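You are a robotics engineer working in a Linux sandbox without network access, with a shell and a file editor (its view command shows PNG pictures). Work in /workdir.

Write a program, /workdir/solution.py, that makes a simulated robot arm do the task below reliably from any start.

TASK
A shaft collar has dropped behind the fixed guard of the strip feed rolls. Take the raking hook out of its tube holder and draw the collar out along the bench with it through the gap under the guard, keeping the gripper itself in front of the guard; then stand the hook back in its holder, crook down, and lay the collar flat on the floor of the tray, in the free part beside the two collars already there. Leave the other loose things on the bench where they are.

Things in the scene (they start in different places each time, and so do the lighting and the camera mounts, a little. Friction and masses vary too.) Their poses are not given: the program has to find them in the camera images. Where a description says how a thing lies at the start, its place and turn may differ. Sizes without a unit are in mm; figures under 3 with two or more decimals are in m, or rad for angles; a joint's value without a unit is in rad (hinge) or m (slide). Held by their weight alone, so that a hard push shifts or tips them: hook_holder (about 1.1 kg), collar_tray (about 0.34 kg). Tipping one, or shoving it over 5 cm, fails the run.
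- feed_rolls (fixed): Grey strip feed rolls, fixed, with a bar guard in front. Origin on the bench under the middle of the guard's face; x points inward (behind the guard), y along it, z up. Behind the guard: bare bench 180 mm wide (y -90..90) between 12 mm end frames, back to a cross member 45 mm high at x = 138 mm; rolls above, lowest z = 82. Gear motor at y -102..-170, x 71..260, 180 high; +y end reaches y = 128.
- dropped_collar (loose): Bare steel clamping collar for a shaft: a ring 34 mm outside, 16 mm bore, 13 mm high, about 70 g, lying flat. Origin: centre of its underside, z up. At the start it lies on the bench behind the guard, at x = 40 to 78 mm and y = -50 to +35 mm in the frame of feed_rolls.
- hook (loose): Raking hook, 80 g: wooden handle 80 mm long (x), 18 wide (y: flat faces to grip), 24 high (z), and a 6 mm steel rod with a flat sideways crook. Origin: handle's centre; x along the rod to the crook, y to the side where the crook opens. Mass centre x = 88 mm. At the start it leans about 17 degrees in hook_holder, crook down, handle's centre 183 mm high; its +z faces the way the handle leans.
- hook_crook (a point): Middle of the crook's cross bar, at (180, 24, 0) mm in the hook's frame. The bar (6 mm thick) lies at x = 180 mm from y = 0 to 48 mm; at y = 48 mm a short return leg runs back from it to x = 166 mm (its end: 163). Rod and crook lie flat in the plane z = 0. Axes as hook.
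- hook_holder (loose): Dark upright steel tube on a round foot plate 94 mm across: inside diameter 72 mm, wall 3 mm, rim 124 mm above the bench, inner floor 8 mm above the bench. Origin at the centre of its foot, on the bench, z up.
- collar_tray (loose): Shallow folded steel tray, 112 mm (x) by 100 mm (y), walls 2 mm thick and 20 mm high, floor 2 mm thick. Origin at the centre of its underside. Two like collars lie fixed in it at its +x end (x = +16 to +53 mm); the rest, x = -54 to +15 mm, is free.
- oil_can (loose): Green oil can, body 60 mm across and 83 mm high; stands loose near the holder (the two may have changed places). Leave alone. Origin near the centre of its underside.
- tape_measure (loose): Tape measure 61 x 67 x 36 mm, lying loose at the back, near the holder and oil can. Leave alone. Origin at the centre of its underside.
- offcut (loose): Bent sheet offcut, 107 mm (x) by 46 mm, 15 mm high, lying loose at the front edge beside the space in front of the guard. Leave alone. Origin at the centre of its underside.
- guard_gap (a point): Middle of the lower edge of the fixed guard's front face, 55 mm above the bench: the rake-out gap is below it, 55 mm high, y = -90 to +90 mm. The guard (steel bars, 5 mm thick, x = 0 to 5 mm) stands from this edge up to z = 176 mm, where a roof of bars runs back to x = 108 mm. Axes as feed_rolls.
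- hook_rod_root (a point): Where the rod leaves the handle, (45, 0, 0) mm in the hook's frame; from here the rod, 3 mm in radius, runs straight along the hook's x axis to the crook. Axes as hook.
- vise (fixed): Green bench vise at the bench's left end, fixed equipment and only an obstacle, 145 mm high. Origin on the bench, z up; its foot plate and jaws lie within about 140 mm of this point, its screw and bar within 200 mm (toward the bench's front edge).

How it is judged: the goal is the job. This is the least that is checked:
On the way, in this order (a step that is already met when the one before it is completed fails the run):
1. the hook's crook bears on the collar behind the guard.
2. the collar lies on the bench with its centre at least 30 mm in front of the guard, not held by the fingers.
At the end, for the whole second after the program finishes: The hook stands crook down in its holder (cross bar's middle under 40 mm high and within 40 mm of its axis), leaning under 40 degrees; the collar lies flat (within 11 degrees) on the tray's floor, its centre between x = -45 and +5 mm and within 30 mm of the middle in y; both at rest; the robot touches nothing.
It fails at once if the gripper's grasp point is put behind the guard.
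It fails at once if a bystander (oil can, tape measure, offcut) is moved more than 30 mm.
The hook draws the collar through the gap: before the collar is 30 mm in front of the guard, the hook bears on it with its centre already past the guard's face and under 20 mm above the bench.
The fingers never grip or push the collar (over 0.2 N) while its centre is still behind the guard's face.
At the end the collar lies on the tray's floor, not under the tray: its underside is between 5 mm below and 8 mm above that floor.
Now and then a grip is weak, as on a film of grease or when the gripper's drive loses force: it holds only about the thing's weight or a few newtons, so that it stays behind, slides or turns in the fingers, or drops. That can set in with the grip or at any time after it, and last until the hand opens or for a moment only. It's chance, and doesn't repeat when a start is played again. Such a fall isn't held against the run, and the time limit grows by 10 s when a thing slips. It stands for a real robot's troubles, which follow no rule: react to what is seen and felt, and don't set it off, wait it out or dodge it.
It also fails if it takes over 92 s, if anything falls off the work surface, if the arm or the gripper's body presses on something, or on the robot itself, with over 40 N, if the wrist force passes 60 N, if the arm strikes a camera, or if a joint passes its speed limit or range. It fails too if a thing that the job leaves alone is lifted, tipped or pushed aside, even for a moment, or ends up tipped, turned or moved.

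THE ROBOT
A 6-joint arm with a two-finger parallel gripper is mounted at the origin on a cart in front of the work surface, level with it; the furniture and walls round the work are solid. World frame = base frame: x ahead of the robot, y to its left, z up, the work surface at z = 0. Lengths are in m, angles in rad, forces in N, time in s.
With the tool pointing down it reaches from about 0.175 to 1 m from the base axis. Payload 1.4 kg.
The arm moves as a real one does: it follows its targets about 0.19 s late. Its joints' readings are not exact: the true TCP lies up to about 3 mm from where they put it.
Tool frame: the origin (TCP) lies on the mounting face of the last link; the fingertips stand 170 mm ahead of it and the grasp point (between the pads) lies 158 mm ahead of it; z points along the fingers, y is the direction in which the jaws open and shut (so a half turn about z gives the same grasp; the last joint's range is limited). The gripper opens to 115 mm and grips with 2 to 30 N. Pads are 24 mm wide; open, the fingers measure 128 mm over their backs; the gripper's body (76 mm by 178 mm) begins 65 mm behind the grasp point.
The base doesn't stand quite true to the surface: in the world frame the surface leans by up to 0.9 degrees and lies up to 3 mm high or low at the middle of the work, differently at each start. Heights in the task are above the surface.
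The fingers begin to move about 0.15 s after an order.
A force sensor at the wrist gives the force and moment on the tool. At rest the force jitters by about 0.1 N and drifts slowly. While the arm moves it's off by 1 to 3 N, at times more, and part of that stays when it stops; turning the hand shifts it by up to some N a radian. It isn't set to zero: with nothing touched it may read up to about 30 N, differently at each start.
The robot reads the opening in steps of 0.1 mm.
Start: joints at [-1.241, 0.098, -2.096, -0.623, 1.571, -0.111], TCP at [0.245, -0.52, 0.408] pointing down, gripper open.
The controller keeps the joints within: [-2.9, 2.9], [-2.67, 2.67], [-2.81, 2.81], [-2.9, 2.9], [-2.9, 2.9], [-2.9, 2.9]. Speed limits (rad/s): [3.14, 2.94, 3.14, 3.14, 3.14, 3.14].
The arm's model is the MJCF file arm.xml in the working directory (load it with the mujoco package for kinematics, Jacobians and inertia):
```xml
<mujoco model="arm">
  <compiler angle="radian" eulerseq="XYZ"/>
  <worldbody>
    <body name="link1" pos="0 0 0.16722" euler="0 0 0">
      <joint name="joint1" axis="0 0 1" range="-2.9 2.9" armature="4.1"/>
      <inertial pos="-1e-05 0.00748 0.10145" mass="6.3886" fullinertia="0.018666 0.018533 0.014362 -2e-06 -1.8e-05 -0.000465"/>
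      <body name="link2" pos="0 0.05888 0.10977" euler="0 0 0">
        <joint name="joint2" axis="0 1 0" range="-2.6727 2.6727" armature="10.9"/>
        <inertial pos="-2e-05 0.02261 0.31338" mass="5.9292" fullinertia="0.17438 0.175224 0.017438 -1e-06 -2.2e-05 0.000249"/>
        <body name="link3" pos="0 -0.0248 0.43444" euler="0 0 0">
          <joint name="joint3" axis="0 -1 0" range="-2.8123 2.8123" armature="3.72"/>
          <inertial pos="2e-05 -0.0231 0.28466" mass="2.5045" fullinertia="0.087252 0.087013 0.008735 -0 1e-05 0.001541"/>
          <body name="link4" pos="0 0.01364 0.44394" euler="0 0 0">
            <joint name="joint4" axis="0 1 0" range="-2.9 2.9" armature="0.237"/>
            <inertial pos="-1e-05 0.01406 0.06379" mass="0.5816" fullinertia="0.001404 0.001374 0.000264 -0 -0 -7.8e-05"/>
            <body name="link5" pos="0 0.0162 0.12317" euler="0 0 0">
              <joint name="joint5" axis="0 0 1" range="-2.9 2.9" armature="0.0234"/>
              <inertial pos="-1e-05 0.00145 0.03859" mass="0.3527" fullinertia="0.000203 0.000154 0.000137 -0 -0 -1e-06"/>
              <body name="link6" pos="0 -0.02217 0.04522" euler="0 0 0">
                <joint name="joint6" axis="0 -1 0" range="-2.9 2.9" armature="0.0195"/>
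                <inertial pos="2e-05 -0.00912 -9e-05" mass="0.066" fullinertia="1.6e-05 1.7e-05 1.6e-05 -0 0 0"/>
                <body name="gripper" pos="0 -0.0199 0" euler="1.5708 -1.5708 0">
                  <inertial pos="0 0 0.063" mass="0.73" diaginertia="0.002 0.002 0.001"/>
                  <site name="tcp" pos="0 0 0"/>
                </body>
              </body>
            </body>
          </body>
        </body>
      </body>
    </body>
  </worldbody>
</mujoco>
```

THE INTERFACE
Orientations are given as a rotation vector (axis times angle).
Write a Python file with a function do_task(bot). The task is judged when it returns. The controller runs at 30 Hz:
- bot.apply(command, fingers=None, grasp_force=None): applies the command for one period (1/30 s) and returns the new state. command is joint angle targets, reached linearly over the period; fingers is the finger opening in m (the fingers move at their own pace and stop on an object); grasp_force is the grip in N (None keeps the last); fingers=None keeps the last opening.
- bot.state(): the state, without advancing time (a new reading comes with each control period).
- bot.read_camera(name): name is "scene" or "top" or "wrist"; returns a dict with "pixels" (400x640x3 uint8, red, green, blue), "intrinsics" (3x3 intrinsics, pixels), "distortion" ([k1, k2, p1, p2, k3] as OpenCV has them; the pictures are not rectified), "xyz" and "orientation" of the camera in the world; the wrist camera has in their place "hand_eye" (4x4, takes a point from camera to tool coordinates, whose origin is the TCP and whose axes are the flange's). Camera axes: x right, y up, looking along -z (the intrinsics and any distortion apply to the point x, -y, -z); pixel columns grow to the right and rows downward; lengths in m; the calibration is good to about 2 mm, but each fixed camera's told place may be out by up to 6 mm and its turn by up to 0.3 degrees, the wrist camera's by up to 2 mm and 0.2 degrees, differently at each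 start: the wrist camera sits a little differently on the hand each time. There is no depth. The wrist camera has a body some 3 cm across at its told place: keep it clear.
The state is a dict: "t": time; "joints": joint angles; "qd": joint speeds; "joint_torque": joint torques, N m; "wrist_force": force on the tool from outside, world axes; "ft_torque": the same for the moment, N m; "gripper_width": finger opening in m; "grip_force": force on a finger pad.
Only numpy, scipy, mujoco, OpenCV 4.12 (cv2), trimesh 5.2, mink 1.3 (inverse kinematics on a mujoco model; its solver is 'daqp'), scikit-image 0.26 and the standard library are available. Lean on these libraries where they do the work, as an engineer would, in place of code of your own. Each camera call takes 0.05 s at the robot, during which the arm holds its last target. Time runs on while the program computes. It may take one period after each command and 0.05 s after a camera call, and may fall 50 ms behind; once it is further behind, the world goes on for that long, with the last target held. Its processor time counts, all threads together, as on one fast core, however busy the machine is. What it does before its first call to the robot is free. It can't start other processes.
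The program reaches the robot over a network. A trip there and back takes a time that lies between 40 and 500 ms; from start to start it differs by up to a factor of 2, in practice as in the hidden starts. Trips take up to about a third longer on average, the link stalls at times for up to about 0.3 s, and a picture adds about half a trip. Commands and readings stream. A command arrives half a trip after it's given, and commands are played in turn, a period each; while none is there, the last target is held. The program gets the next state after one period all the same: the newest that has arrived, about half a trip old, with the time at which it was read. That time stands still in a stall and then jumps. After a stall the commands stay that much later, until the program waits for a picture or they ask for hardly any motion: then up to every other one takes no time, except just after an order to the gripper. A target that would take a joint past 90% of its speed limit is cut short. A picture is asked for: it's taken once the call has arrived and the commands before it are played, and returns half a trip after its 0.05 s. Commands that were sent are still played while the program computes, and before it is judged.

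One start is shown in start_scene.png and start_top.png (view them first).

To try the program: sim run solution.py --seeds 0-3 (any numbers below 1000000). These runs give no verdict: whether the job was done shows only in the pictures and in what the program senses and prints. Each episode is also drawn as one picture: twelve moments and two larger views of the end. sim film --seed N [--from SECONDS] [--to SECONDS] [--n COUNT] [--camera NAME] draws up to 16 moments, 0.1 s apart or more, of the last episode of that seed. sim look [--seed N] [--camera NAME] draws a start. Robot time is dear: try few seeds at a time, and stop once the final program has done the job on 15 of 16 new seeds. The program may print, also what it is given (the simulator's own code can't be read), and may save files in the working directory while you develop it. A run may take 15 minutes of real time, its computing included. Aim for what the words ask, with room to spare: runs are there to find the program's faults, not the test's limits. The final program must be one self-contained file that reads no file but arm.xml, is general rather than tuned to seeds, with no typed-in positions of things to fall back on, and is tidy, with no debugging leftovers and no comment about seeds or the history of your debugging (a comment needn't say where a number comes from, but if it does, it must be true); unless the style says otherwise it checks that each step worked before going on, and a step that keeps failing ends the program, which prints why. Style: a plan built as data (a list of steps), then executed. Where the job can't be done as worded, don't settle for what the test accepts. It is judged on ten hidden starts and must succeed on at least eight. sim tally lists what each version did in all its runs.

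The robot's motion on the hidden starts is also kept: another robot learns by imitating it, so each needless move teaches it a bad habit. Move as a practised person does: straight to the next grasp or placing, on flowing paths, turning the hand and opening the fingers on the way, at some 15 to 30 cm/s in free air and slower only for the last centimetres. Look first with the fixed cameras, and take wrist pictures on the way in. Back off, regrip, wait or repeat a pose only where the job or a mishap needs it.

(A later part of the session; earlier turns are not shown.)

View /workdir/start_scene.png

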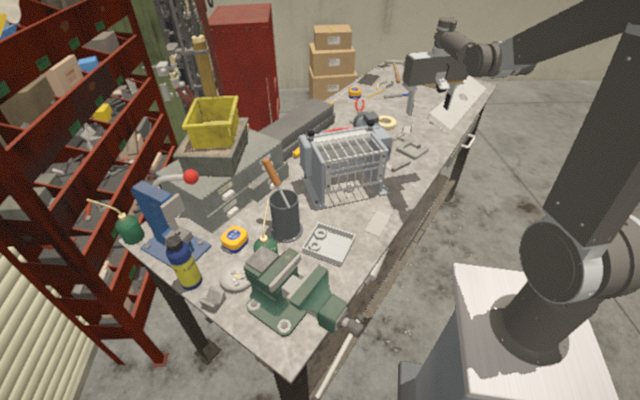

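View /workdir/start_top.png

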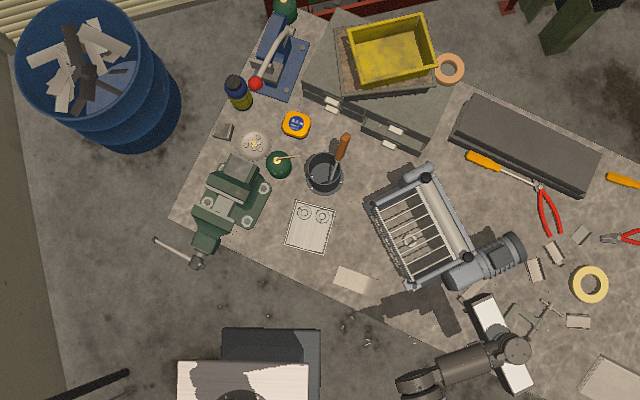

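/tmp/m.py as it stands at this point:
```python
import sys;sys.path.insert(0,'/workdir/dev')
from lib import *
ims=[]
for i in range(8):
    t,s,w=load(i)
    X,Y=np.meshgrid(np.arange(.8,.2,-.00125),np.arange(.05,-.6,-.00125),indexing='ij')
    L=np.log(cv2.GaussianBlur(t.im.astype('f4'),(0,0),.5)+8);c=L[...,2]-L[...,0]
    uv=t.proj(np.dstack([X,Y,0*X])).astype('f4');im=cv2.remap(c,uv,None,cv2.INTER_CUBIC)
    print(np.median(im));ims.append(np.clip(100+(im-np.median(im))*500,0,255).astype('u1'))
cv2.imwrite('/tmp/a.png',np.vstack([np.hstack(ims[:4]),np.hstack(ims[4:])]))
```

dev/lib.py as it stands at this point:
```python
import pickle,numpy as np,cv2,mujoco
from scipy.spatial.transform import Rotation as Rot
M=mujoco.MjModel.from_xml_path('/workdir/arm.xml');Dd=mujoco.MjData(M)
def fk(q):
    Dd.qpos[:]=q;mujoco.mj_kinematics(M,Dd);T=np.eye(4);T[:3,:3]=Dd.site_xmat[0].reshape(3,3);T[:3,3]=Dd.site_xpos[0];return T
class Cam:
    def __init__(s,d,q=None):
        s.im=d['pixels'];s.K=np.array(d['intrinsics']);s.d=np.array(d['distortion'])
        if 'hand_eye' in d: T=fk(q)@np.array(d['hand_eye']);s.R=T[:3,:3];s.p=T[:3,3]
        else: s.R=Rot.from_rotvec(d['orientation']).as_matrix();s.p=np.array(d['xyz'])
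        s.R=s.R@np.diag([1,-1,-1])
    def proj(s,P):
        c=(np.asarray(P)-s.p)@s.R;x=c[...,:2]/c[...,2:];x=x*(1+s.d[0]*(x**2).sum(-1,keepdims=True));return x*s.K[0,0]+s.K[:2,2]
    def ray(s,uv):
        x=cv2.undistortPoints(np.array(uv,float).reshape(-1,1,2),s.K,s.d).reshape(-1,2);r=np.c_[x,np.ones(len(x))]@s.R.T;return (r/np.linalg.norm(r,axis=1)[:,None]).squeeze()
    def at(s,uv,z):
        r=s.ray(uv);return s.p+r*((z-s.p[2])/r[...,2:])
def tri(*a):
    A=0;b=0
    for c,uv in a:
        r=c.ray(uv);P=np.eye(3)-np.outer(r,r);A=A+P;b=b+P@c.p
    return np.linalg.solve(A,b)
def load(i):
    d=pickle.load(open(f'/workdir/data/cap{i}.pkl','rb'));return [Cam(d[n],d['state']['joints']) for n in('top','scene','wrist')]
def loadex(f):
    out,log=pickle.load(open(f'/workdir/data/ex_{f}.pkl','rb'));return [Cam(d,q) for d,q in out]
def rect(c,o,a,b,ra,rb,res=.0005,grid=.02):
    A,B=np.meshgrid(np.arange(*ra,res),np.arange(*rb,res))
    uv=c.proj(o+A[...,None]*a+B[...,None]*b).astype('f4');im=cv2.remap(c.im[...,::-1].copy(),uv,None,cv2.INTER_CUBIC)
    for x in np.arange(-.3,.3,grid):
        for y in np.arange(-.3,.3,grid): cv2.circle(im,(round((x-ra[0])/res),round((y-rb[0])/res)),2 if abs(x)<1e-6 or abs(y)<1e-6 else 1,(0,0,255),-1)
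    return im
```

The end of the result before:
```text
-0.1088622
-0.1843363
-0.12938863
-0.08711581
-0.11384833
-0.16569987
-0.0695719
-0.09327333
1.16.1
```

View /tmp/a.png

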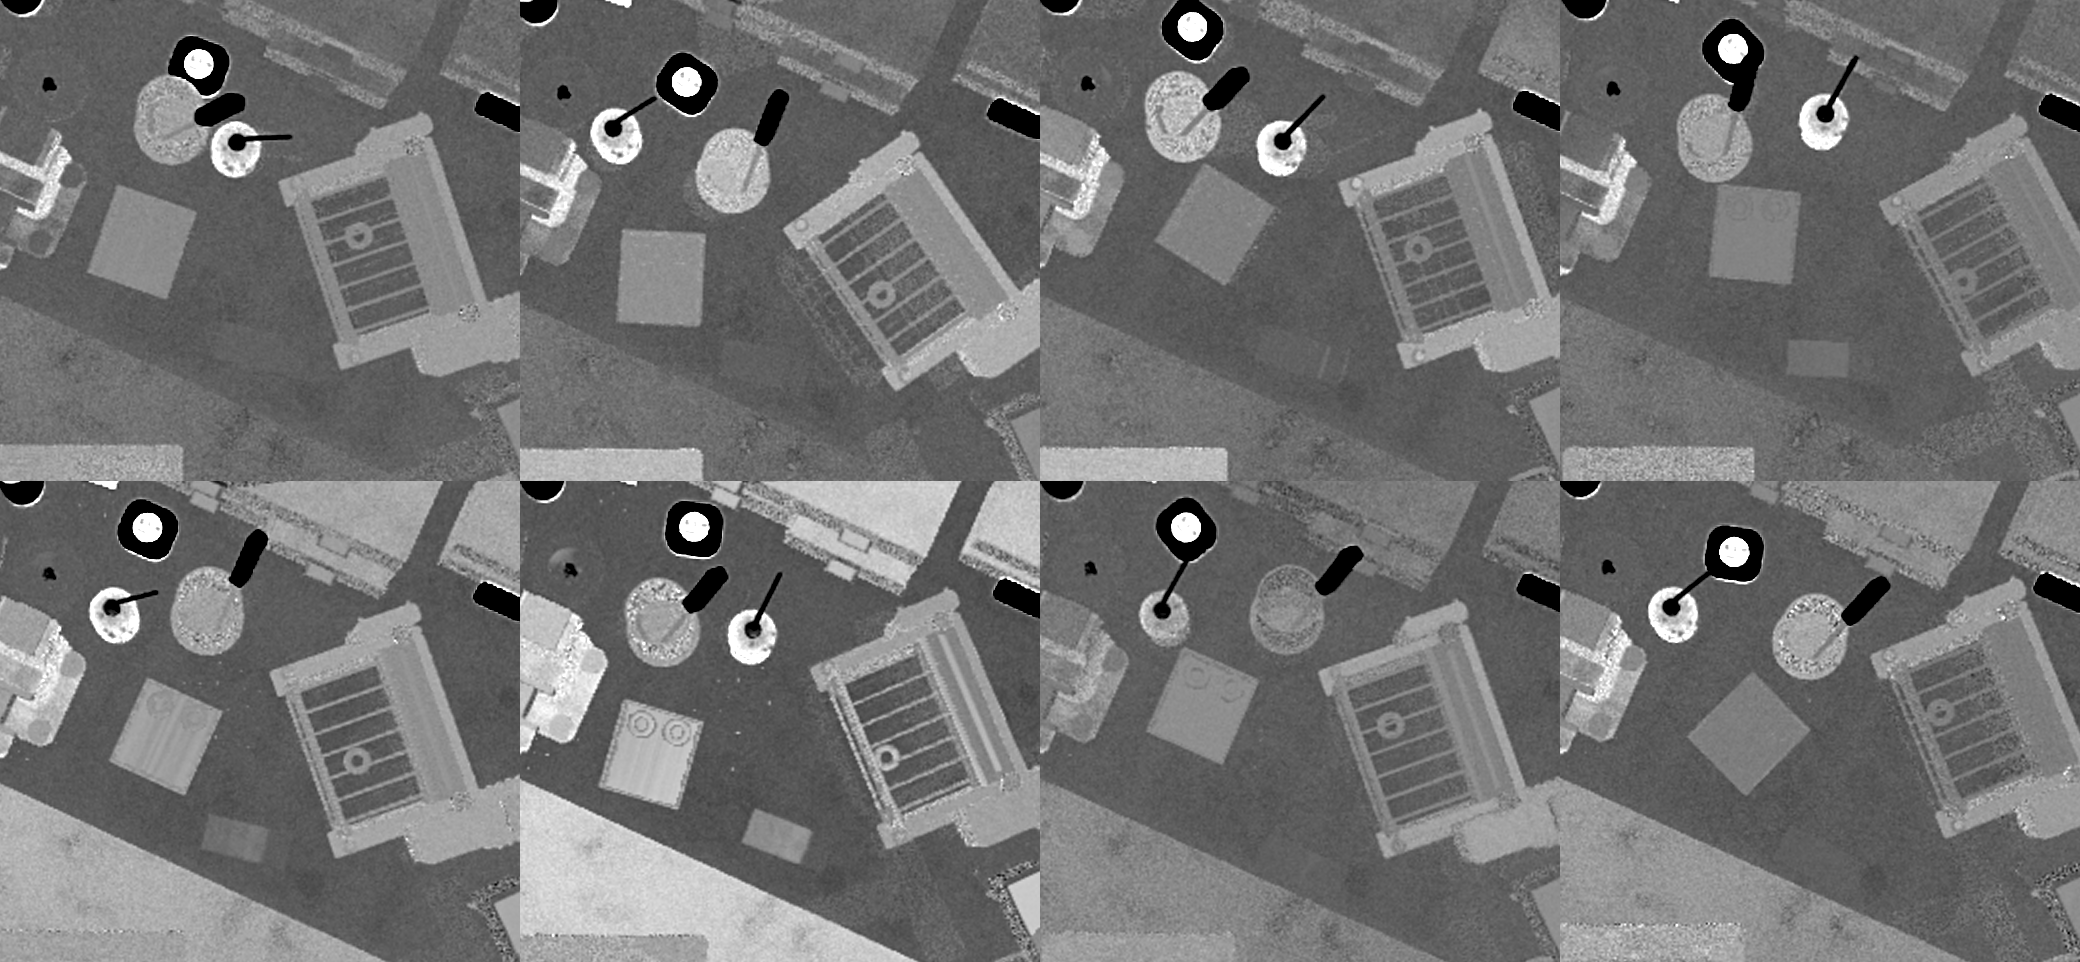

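```bash
cd /workdir; cat > dev/p1.py <<'E'
"""Rake a collar out from under a guard with a hook, put the hook back and lay the collar in its tray.

A pose is (x, y, z, heading, pitch, roll): turned about z, then nose down about y, then about x.
The hand's frame has its origin at the grasp point, x along the fingers and z toward the wrist camera.
Things are found by fitting their outlines to the edges in the pictures.
"""
from collections import Counter, namedtuple
from itertools import permutations, product

import cv2
import mink
import mujoco
import numpy as np
from scipy.ndimage import convolve1d
from scipy.optimize import differential_evolution
from scipy.spatial.transform import Rotation
from skimage.feature import peak_local_max

cv2.setNumThreads(1)
MM, DEG = 1e-3, np.pi / 180
UP = np.array([0.0, 0.0, 1.0])


class Mishap(Exception):
    """A step did not work out."""


# ---------------------------------------------------------------- geometry

def pose(xyz, heading=0.0, pitch=0.0, roll=0.0):
    return np.array([*xyz, heading, pitch, roll], float)


def axes(p):
    return Rotation.from_euler("ZYX", p[..., 3:]).as_matrix()


def to_world(p, points):
    return np.asarray(points) @ axes(p).T + p[:3]


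def to_local(p, points):
    return (np.asarray(points) - p[:3]) @ axes(p)


def moved(p, offset):
    return p + pose(offset)


def along(heading):
    return np.array([np.cos(heading), np.sin(heading), 0.0])


def wrap(angle):
    return (angle + np.pi) % (2 * np.pi) - np.pi


# ---------------------------------------------------------------- outlines (sizes in mm)
# An outline is an array of samples (point, tangent, half box, radius): the silhouette lies on the
# rounded box about the point, to the right of the tangent as the camera sees it.

def line(a, b, count, box=(0, 0, 0), radius=0.0):
    a, b = np.array(a, float), np.array(b, float)
    rest = np.r_[(b - a) / np.linalg.norm(b - a), np.multiply(box, MM), radius * MM]
    return np.array([np.r_[(a + s * (b - a)) * MM, rest] for s in (np.arange(count) + 0.5) / count])


def bar(a, b, count, box=(0, 0, 0), radius=0.0):
    return np.vstack([line(a, b, count, box, radius), line(b, a, count, box, radius)])


def polygon(corners, z, count, half_height=0.0):
    return np.vstack([line((*a, z), (*b, z), count, (0, 0, half_height))
                      for a, b in zip(corners, corners[1:] + corners[:1])])


def rectangle(x, y, z, count, half_height=0.0):
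    return polygon([(x, -y), (x, y), (-x, y), (-x, -y)], z, count, half_height)


def circle(r, z, count, half_height=0.0, hole=False):
    turns = np.linspace(0, 2 * np.pi, count, endpoint=False)
    return np.array([np.r_[(r * along(t) + z * UP) * MM, along(t + (-90 if hole else 90) * DEG),
                           half_height * MM * UP, 0] for t in turns])


def shape(*parts):
    """Each part is (outlines, cues); a cue is (channel, sign of the step inward or 0 for either, weight)."""
    return [(np.vstack(outlines).astype(np.float32), cues) for outlines, cues in parts]


BAR_PITCH = 180 / 7
ROLLS = shape(
    ([bar((8, k * BAR_PITCH, 174), (100, k * BAR_PITCH, 174), 5, radius=1.8) for k in range(-3, 4)],
     [("steel", 1, 0.6), ("grey", 1, 0.4)]),
    ([bar((2.5, -85, 173), (2.5, 85, 173), 8, (2.5, 0, 3)), line((104, 85, 175), (104, -85, 175), 8),
      line((108, -85, 175), (108, 85, 175), 8)], [("grey", 0, 1)]),
    ([bar((2.5, -75, 59), (2.5, 75, 59), 8, (2.5, 0, 4)), line((0, 102, 90), (150, 102, 90), 3, (0, 0, 86))],
     [("steel", 1, 1)]),
    ([circle(11, 192, 10, 5) + np.r_[129 * MM, y * MM, np.zeros(8)] for y in (-96, 96)], [("grey", -1, 1)]))
COLLAR_OUTLINE = [circle(17, 6.5, 32, 6.5), circle(8, 6.5, 10, 6.5, hole=True)]
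COLLAR_FACE = [circle(17, 13, 32), circle(8, 13, 16, hole=True)]
COLLAR = shape((COLLAR_OUTLINE, [("steel", 1, 1)]), (COLLAR_FACE, [("grey", 0, 0.4)]))
HOLDER = shape(
    ([circle(39, 124, 24), circle(47, 4, 24, 4), bar((0, 0, 15), (0, 0, 120), 6, radius=39)],
     [("grey", -1, 0.5), ("steel", 1, 0.5)]),
    ([circle(36, 124, 24)], [("grey", -1, 1)]))
TRAY = shape(([rectangle(56, 50, 10, 12, 10)], [("steel", 1, 1)]),
             ([rectangle(56, 50, 20, 8)], [("grey", 1, 0.5)]))
OFFCUT_FLAT = shape(([rectangle(38, 23, 1, 10)], [("grey", 1, 1)]))
SPOUT = shape(([bar((12, 0, 128), (58, 0, 172), 10, radius=2)], [("steel", -1, 1)]))
HOOK = shape(
    ([bar((-35, 0, 0), (35, 0, 0), 12, (0, 4, 7), 5), bar((0, -4, 0), (0, 4, 0), 3, (35, 0, 7), 5),
      bar((0, 0, -7), (0, 0, 7), 3, (35, 4, 0), 5)], [("wood", 1, 1)]),
    ([bar((50, 0, 0), (177, 0, 0), 14, radius=3), bar((180, 5, 0), (180, 43, 0), 7, radius=3),
      bar((176, 48, 0), (165, 48, 0), 3, radius=3)], [("steel", 1, 0.6), ("grey", 0, 0.4)]))
CROOK = np.array([180, 24, 0]) * MM
HANDLE_HEIGHT = 183 * MM
STANDING_PITCH = 73 * DEG


# ---------------------------------------------------------------- vision

class View:
    """A picture and the camera's place. Colour ratios tell steel and wood from the bench, even in shadow."""
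    TYPICAL_STEP = {"steel": 0.07, "wood": 0.6, "grey": 0.25}
    HAND_ROW = 350  # the gripper's body hides the wrist picture below this row

    def __init__(self, shot, tool=None):
        self.shot = shot
        self.matrix, self.distortion = np.array(shot["intrinsics"]), np.array(shot["distortion"])
        if tool is None:
            turn, self.eye = Rotation.from_rotvec(shot["orientation"]).as_matrix(), np.array(shot["xyz"])
        else:
            place = tool @ shot["hand_eye"]
            turn, self.eye = place[:3, :3], place[:3, 3]
        self.turn = turn * [1, -1, -1]
        pixels = shot["pixels"] if tool is None else shot["pixels"][:self.HAND_ROW]
        pixels = cv2.GaussianBlur(pixels.astype(np.float32), (0, 0), 0.5) + 8
        red, green, blue = cv2.split(cv2.log(pixels))
        warm, yellow = red - green, green - blue
        wood = np.clip((warm - 0.12) / 0.25, 0, 1) * np.clip((2.4 * warm + 0.1 - yellow) / 0.3, 0, 1)
        self.channels = {"grey": (red + green + blue) / 3, "steel": blue - red, "green": -warm,
                         "wood": wood * np.clip((yellow - 0.5 * warm) / 0.1, 0, 1)}
        self.gradients = {}

    def blurred(self, channel, blur):
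        return cv2.GaussianBlur(self.channels[channel], (0, 0), blur)

    def gradient(self, channel, blur):
        """Image gradient, scaled so that a typical edge has a peak of about 1."""
        if (channel, blur) not in self.gradients:
            image, scale = self.blurred(channel, blur), np.hypot(blur, 1) * 2.5 / 8 / self.TYPICAL_STEP[channel]
            self.gradients[channel, blur] = cv2.merge([cv2.Sobel(image, -1, 1, 0, scale=scale),
                                                       cv2.Sobel(image, -1, 0, 1, scale=scale)])
        return self.gradients[channel, blur]

    def pixel(self, x, y, z):
        """Column and row of points given in camera axes."""
        z = np.maximum(z, 0.01)
        x, y = x / z, y / z
        gain = float(self.matrix[0, 0]) * (1 + float(self.distortion[0]) * np.minimum(x * x + y * y, 3))
        return x * gain + float(self.matrix[0, 2]), y * gain + float(self.matrix[1, 2])

    def sample(self, image, points):
        """The values of an image of this view at a grid of world points."""
        local = ((points - self.eye) @ self.turn).astype(np.float32)
        return cv2.remap(image, *self.pixel(*np.moveaxis(local, -1, 0)), cv2.INTER_LINEAR)

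    def points_at(self, pixels, height):
        """The world points at a given height that are seen at (column, row) pixels."""
        flat = cv2.undistortPoints(np.array(pixels, float).reshape(-1, 1, 2), self.matrix, self.distortion)[:, 0]
        rays = np.c_[flat, np.ones(len(flat))] @ self.turn.T
        return self.eye + rays * (height - self.eye[2]) / rays[:, 2:]

    def spots(self, image, count, spacing, height):
        """World points at the highest peaks of an image of this view."""
        return self.points_at(peak_local_max(image, spacing, num_peaks=count)[:, ::-1], height)

    def silhouette(self, samples, turns, places):
        """Pixels and outward normals of outline samples, for each of many poses."""
        to_camera = (self.turn.T @ turns).astype(np.float32)
        origin = ((places - self.eye) @ self.turn).astype(np.float32)[:, :, None]
        point, tangent, box, radius = np.split(samples.T, [3, 6, 9])
        ray = point + to_camera.transpose(0, 2, 1) @ origin
        out = ray[:, [1, 2, 0]] * tangent[[2, 0, 1]] - ray[:, [2, 0, 1]] * tangent[[1, 2, 0]]
        out /= np.sqrt((out * out).sum(1, keepdims=True)) + 1e-9
        seen = to_camera @ (point + np.sign(out) * box + out * radius) + origin
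        return self.pixel(*seen.transpose(1, 0, 2)), (to_camera[:, :2] @ out).transpose(1, 0, 2)


def match(model, views, poses, blur=1.0):
    """How well the model's outline lies on the pictures' edges, for each pose (at most 1)."""
    poses = np.atleast_2d(poses)
    turns, total = axes(poses), 0.0
    for view, (samples, cues) in product(views, model):
        pixels, normal = view.silhouette(samples, turns, poses[:, :3])
        for channel, sign, weight in cues:
            gradient = cv2.remap(view.gradient(channel, blur), *pixels, cv2.INTER_LINEAR)
            step = -(gradient[..., 0] * normal[0] + gradient[..., 1] * normal[1])
            step = sign * step if sign else np.abs(step)
            total = total + weight * (step / (np.abs(step) + 0.7)).sum(1)
    return total / len(views) / sum(len(samples) * sum(c[2] for c in cues) for samples, cues in model)


def fit(model, views, guesses, spread, blur=2.5, draws=400, penalty=None):
    """The best pose within a spread (mm, degrees) of any of the guesses, and its match."""
    guesses = np.atleast_2d(guesses)
    spread = np.r_[spread, np.zeros(6 - len(spread))] * [MM, MM, MM, DEG, DEG, DEG]
    free, rng = spread > 0, np.random.default_rng(0)

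    def cost(poses, blur):
        return (penalty(poses) if penalty else 0) - match(model, views, poses, blur)

    def varied(values):
        poses = np.tile(guess, (len(values), 1))
        poses[:, free] = values
        return poses

    owner = np.arange(draws) % len(guesses)
    drawn = guesses[owner] + spread * rng.uniform(-1, 1, (draws, 6))
    drawn[:len(guesses)] = guesses[:draws]
    order = np.argsort(cost(drawn, blur))
    guess = guesses[owner[order[0]]]
    low, high = (guess - spread)[free], (guess + spread)[free]
    crowd = np.clip(drawn[order[:10 * free.sum()]][:, free], low, high)
    for scale in ([blur, 1.0] if blur > 1 else [1.0]):
        result = differential_evolution(
            lambda x: cost(varied(x.T), scale), list(zip(low, high)), init=crowd, maxiter=4 * free.sum() + 4,
            mutation=(0.4, 0.9), recombination=0.9, tol=1e-4, polish=False, vectorized=True,
            updating="deferred", rng=rng)
        crowd = np.clip(result.population + rng.normal(0, 0.7 * MM, crowd.shape), low, high)
    return varied([result.x])[0], -result.fun


def require(found, least, what):
    """The pose from a fit, if its match is good enough."""
    if found[1] < least:
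        raise Mishap(f"cannot see the {what} (match {found[1]:.2f})")
    return found[0]


def best(fits):
    return max(fits, key=lambda found: found[1], default=(None, 0.0))


def find_rolls(top):
    """Start from pairs of dark spots as far apart as the two black knobs."""
    knobs = top.spots(top.blurred("grey", 8) - top.blurred("grey", 2.5), 30, 6, 195 * MM)
    guesses = []
    for a, b in permutations(knobs, 2):
        if abs(np.linalg.norm(a - b) - 192 * MM) < 12 * MM:
            heading = np.arctan2(*(a - b)[1::-1]) - 90 * DEG
            guesses.append(pose((a + b) / 2 * [1, 1, 0] - 129 * MM * along(heading), heading))
    if not guesses:
        raise Mishap("cannot see the knobs of the feed rolls")
    return require(fit(ROLLS, [top], guesses, (6, 6, 0, 3), 1.5, 30 * len(guesses)), 0.15, "feed rolls")


def wood_patches(view):
    """Pixels (column, row) of the largest wood-coloured patches."""
    mask = cv2.morphologyEx(np.uint8(view.channels["wood"] > 0.6), cv2.MORPH_OPEN, np.ones((3, 3)))
    count, labels, stats, _ = cv2.connectedComponentsWithStats(mask)
    large = [k for k in 1 + np.argsort(-stats[1:, 4])[:4] if stats[k, 4] > 40]
    return [np.argwhere(labels == k)[:, ::-1] for k in large]


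def find_holder(top):
    """The holder is the dark tube under a wooden handle."""
    handles = [top.points_at(patch.mean(0), HANDLE_HEIGHT)[0] for patch in wood_patches(top)]
    return require(best(fit(HOLDER, [top], pose(at * [1, 1, 0]), (70, 70), draws=900) for at in handles),
                   0.15, "hook's holder")


def crook_middles(hooks):
    return axes(hooks) @ CROOK + hooks[..., :3]


def in_holder(holder):
    """A fit's penalty for hooks whose crook is not on the holder's floor."""
    def penalty(hooks):
        off = crook_middles(hooks) - holder[:3]
        return 10 * (np.maximum(np.hypot(off[:, 0], off[:, 1]) - 22 * MM, 0)
                     + np.maximum(np.abs(off[:, 2] - 11 * MM) - 3 * MM, 0))
    return penalty


def find_standing_hook(view, holder, rolls=(0, np.pi)):
    fits = []
    for patch, roll in product(wood_patches(view), rolls):
        handle = view.points_at(patch.mean(0), holder[2] + HANDLE_HEIGHT)[0]
        inward = holder[:2] - handle[:2]
        if np.linalg.norm(inward) < 80 * MM:
            guess = pose(handle, np.arctan2(inward[1], inward[0]) - 30 * DEG * np.cos(roll), STANDING_PITCH, roll)
            fits.append(fit(HOOK, [view], guess, (12, 12, 4, 35, 6), penalty=in_holder(holder)))
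    return best(fits)


def find_lying_hook(view, bench):
    fits = []
    for patch in wood_patches(view):
        points = view.points_at(patch, bench + 14 * MM)
        length = np.linalg.eigh(np.cov(points[:, :2].T))[1][:, 1]
        for turn, roll in product((0, np.pi), repeat=2):
            guess = pose(points.mean(0), np.arctan2(length[1], length[0]) + turn, 3 * DEG, roll)
            fits.append(fit(HOOK, [view], guess, (15, 15, 6, 15, 5)))
    return best(fits)


def find_tray(top, rolls):
    """The tray is a bright steel rectangle in front of the guard; its +x end has the two collars' edges."""
    bright = top.spots(top.blurred("grey", 8) - top.blurred("grey", 24), 25, 12, 10 * MM)
    guesses = [pose(at * [1, 1, 0]) for at in bright if to_local(rolls, at)[0] < -60 * MM]
    tray = require(fit(TRAY, [top], guesses, (12, 12, 0, 45), 4.0, 200 * len(guesses)), 0.1, "tray")
    edges = np.linalg.norm(top.gradient("grey", 1.0), axis=2)
    end = np.stack(np.meshgrid(np.arange(18, 42, 2), np.arange(-36, 37, 2), [13]), -1)[:, :, 0] * MM
    turned = [tray + pose((0, 0, 0), k * 90 * DEG) for k in range(4)]
    tray = max(turned, key=lambda p: np.minimum(top.sample(edges, to_world(p, end)), 1).mean())
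    return require(fit(TRAY, [top], tray, (8, 8, 0, 6)), 0.2, "tray")


def find_offcut(top, rolls, tray):
    """The offcut's flat part is a bright rectangle in front of the guard."""
    bright = top.spots(top.blurred("grey", 5) - top.blurred("grey", 14), 150, 6, 0.0)
    local = to_local(rolls, bright)
    near = ((local[:, 0] < -40 * MM) & (local[:, 1] < 50 * MM) & (np.linalg.norm(local, axis=1) < 0.26)
            & (np.linalg.norm(bright - tray[:3], axis=1) > 90 * MM))
    return best(fit(OFFCUT_FLAT, [top], pose(at), (18, 18, 0, 90), draws=700) for at in bright[near][:3])[0]


def find_spout(top, holder):
    """The oil can is a green disc near the holder; its brass spout points to one side."""
    cans = top.spots(top.blurred("green", 7) - top.blurred("green", 20), 6, 15, 60 * MM)
    guesses = [pose(at * [1, 1, 0]) for at in cans if np.linalg.norm((at - holder[:3])[:2]) < 0.25]
    return fit(SPOUT, [top], guesses[:1], (4, 4, 0, 180), draws=600)[0] if guesses else None


def green_things(top, scene, centre):
    """Points that look green to both fixed cameras: the vise and the oil can."""
    reach = np.arange(-0.25, 0.25, 8 * MM)
    grid = np.stack(np.meshgrid(centre[0] + reach, centre[1] + reach, np.arange(25, 146, 20) * MM), -1)
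    grid = grid.reshape(len(reach), -1, 3)
    masks = [cv2.morphologyEx(np.uint8(view.blurred("green", 1) > 0.06), cv2.MORPH_OPEN, np.ones((3, 3)))
             for view in (top, scene)]
    masks = [cv2.morphologyEx(mask, cv2.MORPH_CLOSE, np.ones((15, 15))) for mask in masks]
    return grid[(top.sample(masks[0], grid) > 0) & (scene.sample(masks[1], grid) > 0)]
E
cat > dev/draw.py <<'E'
import numpy as np,cv2
def overlay(S,view,items,k=3,crop=None):
    im=cv2.resize(view.shot['pixels'][...,::-1],None,fx=k,fy=k,interpolation=cv2.INTER_CUBIC)
    for model,p in items:
        if p is None: continue
        for j,(samples,c) in enumerate(model):
            (u,v),n=view.silhouette(samples,S.axes(p[None]),p[None,:3])
            for a,b,nx,ny in zip(u[0],v[0],n[0][0],n[1][0]):
                c0=np.array([(a+.5)*k-.5,(b+.5)*k-.5]);t=np.array([-ny,nx])*k*.8
                cv2.line(im,tuple(((c0-t)*8).astype(int).tolist()),tuple(((c0+t)*8).astype(int).tolist()),[(0,0,255),(0,255,0),(255,0,255),(255,255,0)][j],1,cv2.LINE_AA,3)
    if crop: im=im[crop[0]*k:crop[1]*k,crop[2]*k:crop[3]*k]
    return im
E
cat > /tmp/m.py <<'E'
import sys,time,pickle;sys.path.insert(0,'/workdir/dev')
import p1 as S;from p1 import *;from draw import *
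np.set_printoptions(precision=3,suppress=True)
of=S.fit
def f(m,*a,**k):
    t=time.process_time();r=of(m,*a,**k);print('  ',[n for n,v in vars(S).items() if v is m][0],r[0]*[1,1,1,57.3,57.3,57.3],'%.2f'%r[1],'%.0fms'%(1e3*(time.process_time()-t)));return r
S.fit=f
ims=[]
for i in range(8):
    d=pickle.load(open(f'data/cap{i}.pkl','rb'));t=time.process_time();top=View(d['top']);sc=View(d['scene'])
    r=find_rolls(top);h=find_holder(top);k=find_standing_hook(top,h,[np.pi])[0];tr=find_tray(top,r);o=find_offcut(top,r,tr);sp=find_spout(top,h);g=green_things(top,sc,tr)
    c=f(COLLAR,[top],pose(to_world(r,[.059,-.007,0])),(50,50),1.5,1500)[0]
    print(i,time.process_time()-t,to_local(r,c[:3]),to_local(r,o[:3]),len(g))
    im=overlay(S,top,[(ROLLS,r),(HOLDER,h),(HOOK,k),(TRAY,tr),(OFFCUT_FLAT,o),(SPOUT,sp),(COLLAR,c)],3)
    gg=g[g[:,2]>.12];u,v=top.pixel(*((gg-top.eye)@top.turn).T)
    for a,b in zip(u,v):cv2.circle(im,(int(a*3),int(b*3)),1,(0,255,255),-1)
    ims.append(im[330:930,600:1500])
for j in(0,4):cv2.imwrite(f'/tmp/top{j}.png',np.vstack([np.hstack(ims[j:j+2]),np.hstack(ims[j+2:j+4])]))
E
OMP_NUM_THREADS=1 python /tmp/m.py
```

View /tmp/top0.png

View /tmp/top4.png

```text
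   ROLLS [  0.456  -0.338   0.    -71.542   0.      0.   ] 0.49 73ms
   HOLDER [ 0.651 -0.162  0.     0.     0.     0.   ] 0.41 46ms
   HOOK [  0.628  -0.221   0.179 104.282  68.688 180.013] 0.50 96ms
   TRAY [  0.496  -0.127   0.    -18.82    0.      0.   ] 0.56 76ms
   TRAY [  0.498  -0.127   0.    -18.875   0.      0.   ] 0.56 30ms
   OFFCUT_FLAT [ 0.366 -0.263  0.    75.785  0.     0.   ] 0.45 32ms
   OFFCUT_FLAT [  0.28   -0.301   0.    -86.057   0.      0.   ] 0.24 30ms
   OFFCUT_FLAT [  0.281  -0.301   0.    -85.003   0.      0.   ] 0.24 33ms
   SPOUT [  0.6    -0.232   0.    -87.719   0.      0.   ] 0.44 30ms
   COLLAR [ 0.504 -0.397  0.     0.     0.     0.   ] 0.59 42ms
0 0.6268480929999999 [0.071 0.027 0.   ] [-0.099 -0.062  0.   ] 1522
   ROLLS [  0.416  -0.349   0.    -55.127   0.      0.   ] 0.53 73ms
   HOLDER [ 0.568 -0.212  0.     0.     0.     0.   ] 0.35 45ms
   HOOK [  0.618  -0.253   0.18  169.749  67.006 180.013] 0.48 101ms
   TRAY [ 0.45  -0.128  0.    -3.023  0.     0.   ] 0.52 75ms
   TRAY [ 0.453 -0.128  0.    -4.057  0.     0.   ] 0.56 34ms
   OFFCUT_FLAT [ 0.347 -0.242  0.    78.964  0.     0.   ] 0.54 33ms
   OFFCUT_FLAT [ 0.347 -0.242  0.    78.819  0.     0.   ] 0.54 35ms
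   OFFCUT_FLAT [  0.276  -0.367   0.    -21.211   0.      0.   ] 0.39 35ms
   SPOUT [  0.616  -0.079   0.    -56.41    0.      0.   ] 0.33 34ms
   COLLAR [ 0.432 -0.401  0.     0.     0.     0.   ] 0.59 43ms
1 0.6365297090000002 [ 0.051 -0.016  0.   ] [-0.127  0.005  0.   ] 1158
   ROLLS [  0.455  -0.365   0.    -70.4     0.      0.   ] 0.47 74ms
   HOLDER [ 0.653 -0.123  0.     0.     0.     0.   ] 0.45 43ms
   HOOK [  0.65   -0.187   0.18  122.27   67.568 180.013] 0.53 103ms
   TRAY [  0.519  -0.168   0.    -32.496   0.      0.   ] 0.45 76ms
   TRAY [  0.519  -0.168   0.    -32.924   0.      0.   ] 0.45 39ms
   OFFCUT_FLAT [ 0.351 -0.29   0.    72.01   0.     0.   ] 0.41 32ms
   OFFCUT_FLAT [  0.279  -0.305   0.    -83.422   0.      0.   ] 0.21 35ms
   OFFCUT_FLAT [ 0.335 -0.242  0.    -3.604  0.     0.   ] 0.20 33ms
   SPOUT [  0.598  -0.244   0.    -47.185   0.      0.   ] 0.86 36ms
   COLLAR [ 0.489 -0.42   0.     0.     0.     0.   ] 0.54 34ms
2 0.6302175320000001 [0.063 0.013 0.   ] [-0.106 -0.072  0.   ] 1190
   ROLLS [  0.435  -0.403   0.    -61.705   0.      0.   ] 0.44 63ms
   HOLDER [ 0.603 -0.147  0.     0.     0.     0.   ] 0.37 30ms
   HOOK [  0.646  -0.181   0.179 170.442  67.037 180.013] 0.44 83ms
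   TRAY [ 0.507 -0.193  0.    -5.207  0.     0.   ] 0.53 67ms
   TRAY [ 0.506 -0.193  0.    -5.305  0.     0.   ] 0.53 32ms
   OFFCUT_FLAT [ 0.352 -0.273  0.    87.041  0.     0.   ] 0.63 33ms
   OFFCUT_FLAT [  0.279  -0.381   0.    -13.647   0.      0.   ] 0.32 29ms
   OFFCUT_FLAT [ 0.273 -0.35   0.    62.112  0.     0.   ] 0.19 31ms
   SPOUT [  0.63   -0.272   0.    -31.608   0.      0.   ] 0.86 33ms
   COLLAR [ 0.448 -0.452  0.     0.     0.     0.   ] 0.47 40ms
3 0.5674047550000001 [ 0.05  -0.011  0.   ] [-0.154 -0.011  0.   ] 849
   ROLLS [  0.448  -0.328   0.    -70.246   0.      0.   ] 0.54 76ms
   HOLDER [ 0.614 -0.208  0.     0.     0.     0.   ] 0.38 49ms
   HOOK [  0.664  -0.252   0.179 161.27   67.063 180.013] 0.47 86ms
   TRAY [  0.479  -0.157   0.    -24.344   0.      0.   ] 0.59 63ms
   TRAY [  0.479  -0.159   0.    -24.871   0.      0.   ] 0.59 35ms
   OFFCUT_FLAT [ 0.353 -0.244  0.    76.593  0.     0.   ] 0.54 33ms
   OFFCUT_FLAT [  0.273  -0.304   0.    -86.764   0.      0.   ] 0.25 39ms
   OFFCUT_FLAT [  0.377  -0.102   0.    -62.988   0.      0.   ] 0.22 38ms
   SPOUT [  0.619  -0.098   0.    -75.087   0.      0.   ] 0.40 31ms
   COLLAR [ 0.45  -0.395  0.     0.     0.     0.   ] 0.62 39ms
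4 0.6232618539999999 [ 0.064 -0.021  0.   ] [-0.111 -0.06   0.   ] 1648
   ROLLS [  0.453  -0.359   0.    -67.394   0.      0.   ] 0.53 81ms
   HOLDER [ 0.587 -0.237  0.     0.     0.     0.   ] 0.36 45ms
   HOOK [  0.616  -0.173   0.187 -75.271  77.358 180.013] 0.30 94ms
   TRAY [  0.45   -0.113   0.    -17.386   0.      0.   ] 0.45 68ms
   TRAY [  0.456  -0.115   0.    -16.239   0.      0.   ] 0.66 33ms
   OFFCUT_FLAT [ 0.356 -0.272  0.    69.159  0.     0.   ] 0.57 34ms
   OFFCUT_FLAT [ 0.356 -0.272  0.    69.154  0.     0.   ] 0.57 38ms
   OFFCUT_FLAT [  0.293  -0.307   0.    -56.877   0.      0.   ] 0.27 36ms
   SPOUT [  0.584  -0.233   0.    -29.647   0.      0.   ] 0.86 32ms
   COLLAR [ 0.454 -0.407  0.     0.     0.     0.   ] 0.63 41ms
5 0.6294426930000001 [ 0.044 -0.018  0.   ] [-0.118 -0.056  0.   ] 1839
   ROLLS [  0.447  -0.34    0.    -70.39    0.      0.   ] 0.53 78ms
   HOLDER [ 0.634 -0.258  0.     0.     0.     0.   ] 0.40 49ms
   HOOK [  0.65   -0.31    0.181 139.596  68.092 180.013] 0.43 82ms
   TRAY [  0.52   -0.153   0.    -23.83    0.      0.   ] 0.55 64ms
   TRAY [  0.52   -0.153   0.    -23.99    0.      0.   ] 0.55 35ms
   OFFCUT_FLAT [ 0.323 -0.264  0.    65.712  0.     0.   ] 0.53 31ms
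   OFFCUT_FLAT [ 0.387 -0.099  0.    62.67   0.     0.   ] 0.27 39ms
   OFFCUT_FLAT [  0.364  -0.185   0.    -35.531   0.      0.   ] 0.27 36ms
   SPOUT [  0.615  -0.106   0.    -37.108   0.      0.   ] 0.84 29ms
   COLLAR [ 0.494 -0.387  0.     0.     0.     0.   ] 0.62 33ms
6 0.6009130910000007 [0.061 0.028 0.   ] [-0.113 -0.092  0.   ] 1410
   ROLLS [  0.466  -0.384   0.    -67.838   0.      0.   ] 0.45 78ms
   HOLDER [ 0.587 -0.257  0.     0.     0.     0.   ] 0.35 44ms
   HOOK [  0.613  -0.314   0.182 139.062  68.99  180.013] 0.51 96ms
   TRAY [  0.483  -0.184   0.    -44.819   0.      0.   ] 0.52 79ms
   TRAY [  0.483  -0.185   0.    -44.953   0.      0.   ] 0.52 32ms
   OFFCUT_FLAT [ 0.332 -0.263  0.    62.866  0.     0.   ] 0.57 28ms
   OFFCUT_FLAT [  0.291  -0.353   0.    -34.144   0.      0.   ] 0.33 32ms
   OFFCUT_FLAT [  0.366  -0.184   0.    -36.266   0.      0.   ] 0.26 34ms
   SPOUT [  0.618  -0.094   0.    -57.434   0.      0.   ] 0.81 29ms
   COLLAR [ 0.511 -0.424  0.     0.     0.     0.   ] 0.51 37ms
7 0.6192941899999997 [0.055 0.027 0.   ] [-0.162 -0.079  0.   ] 1269
```

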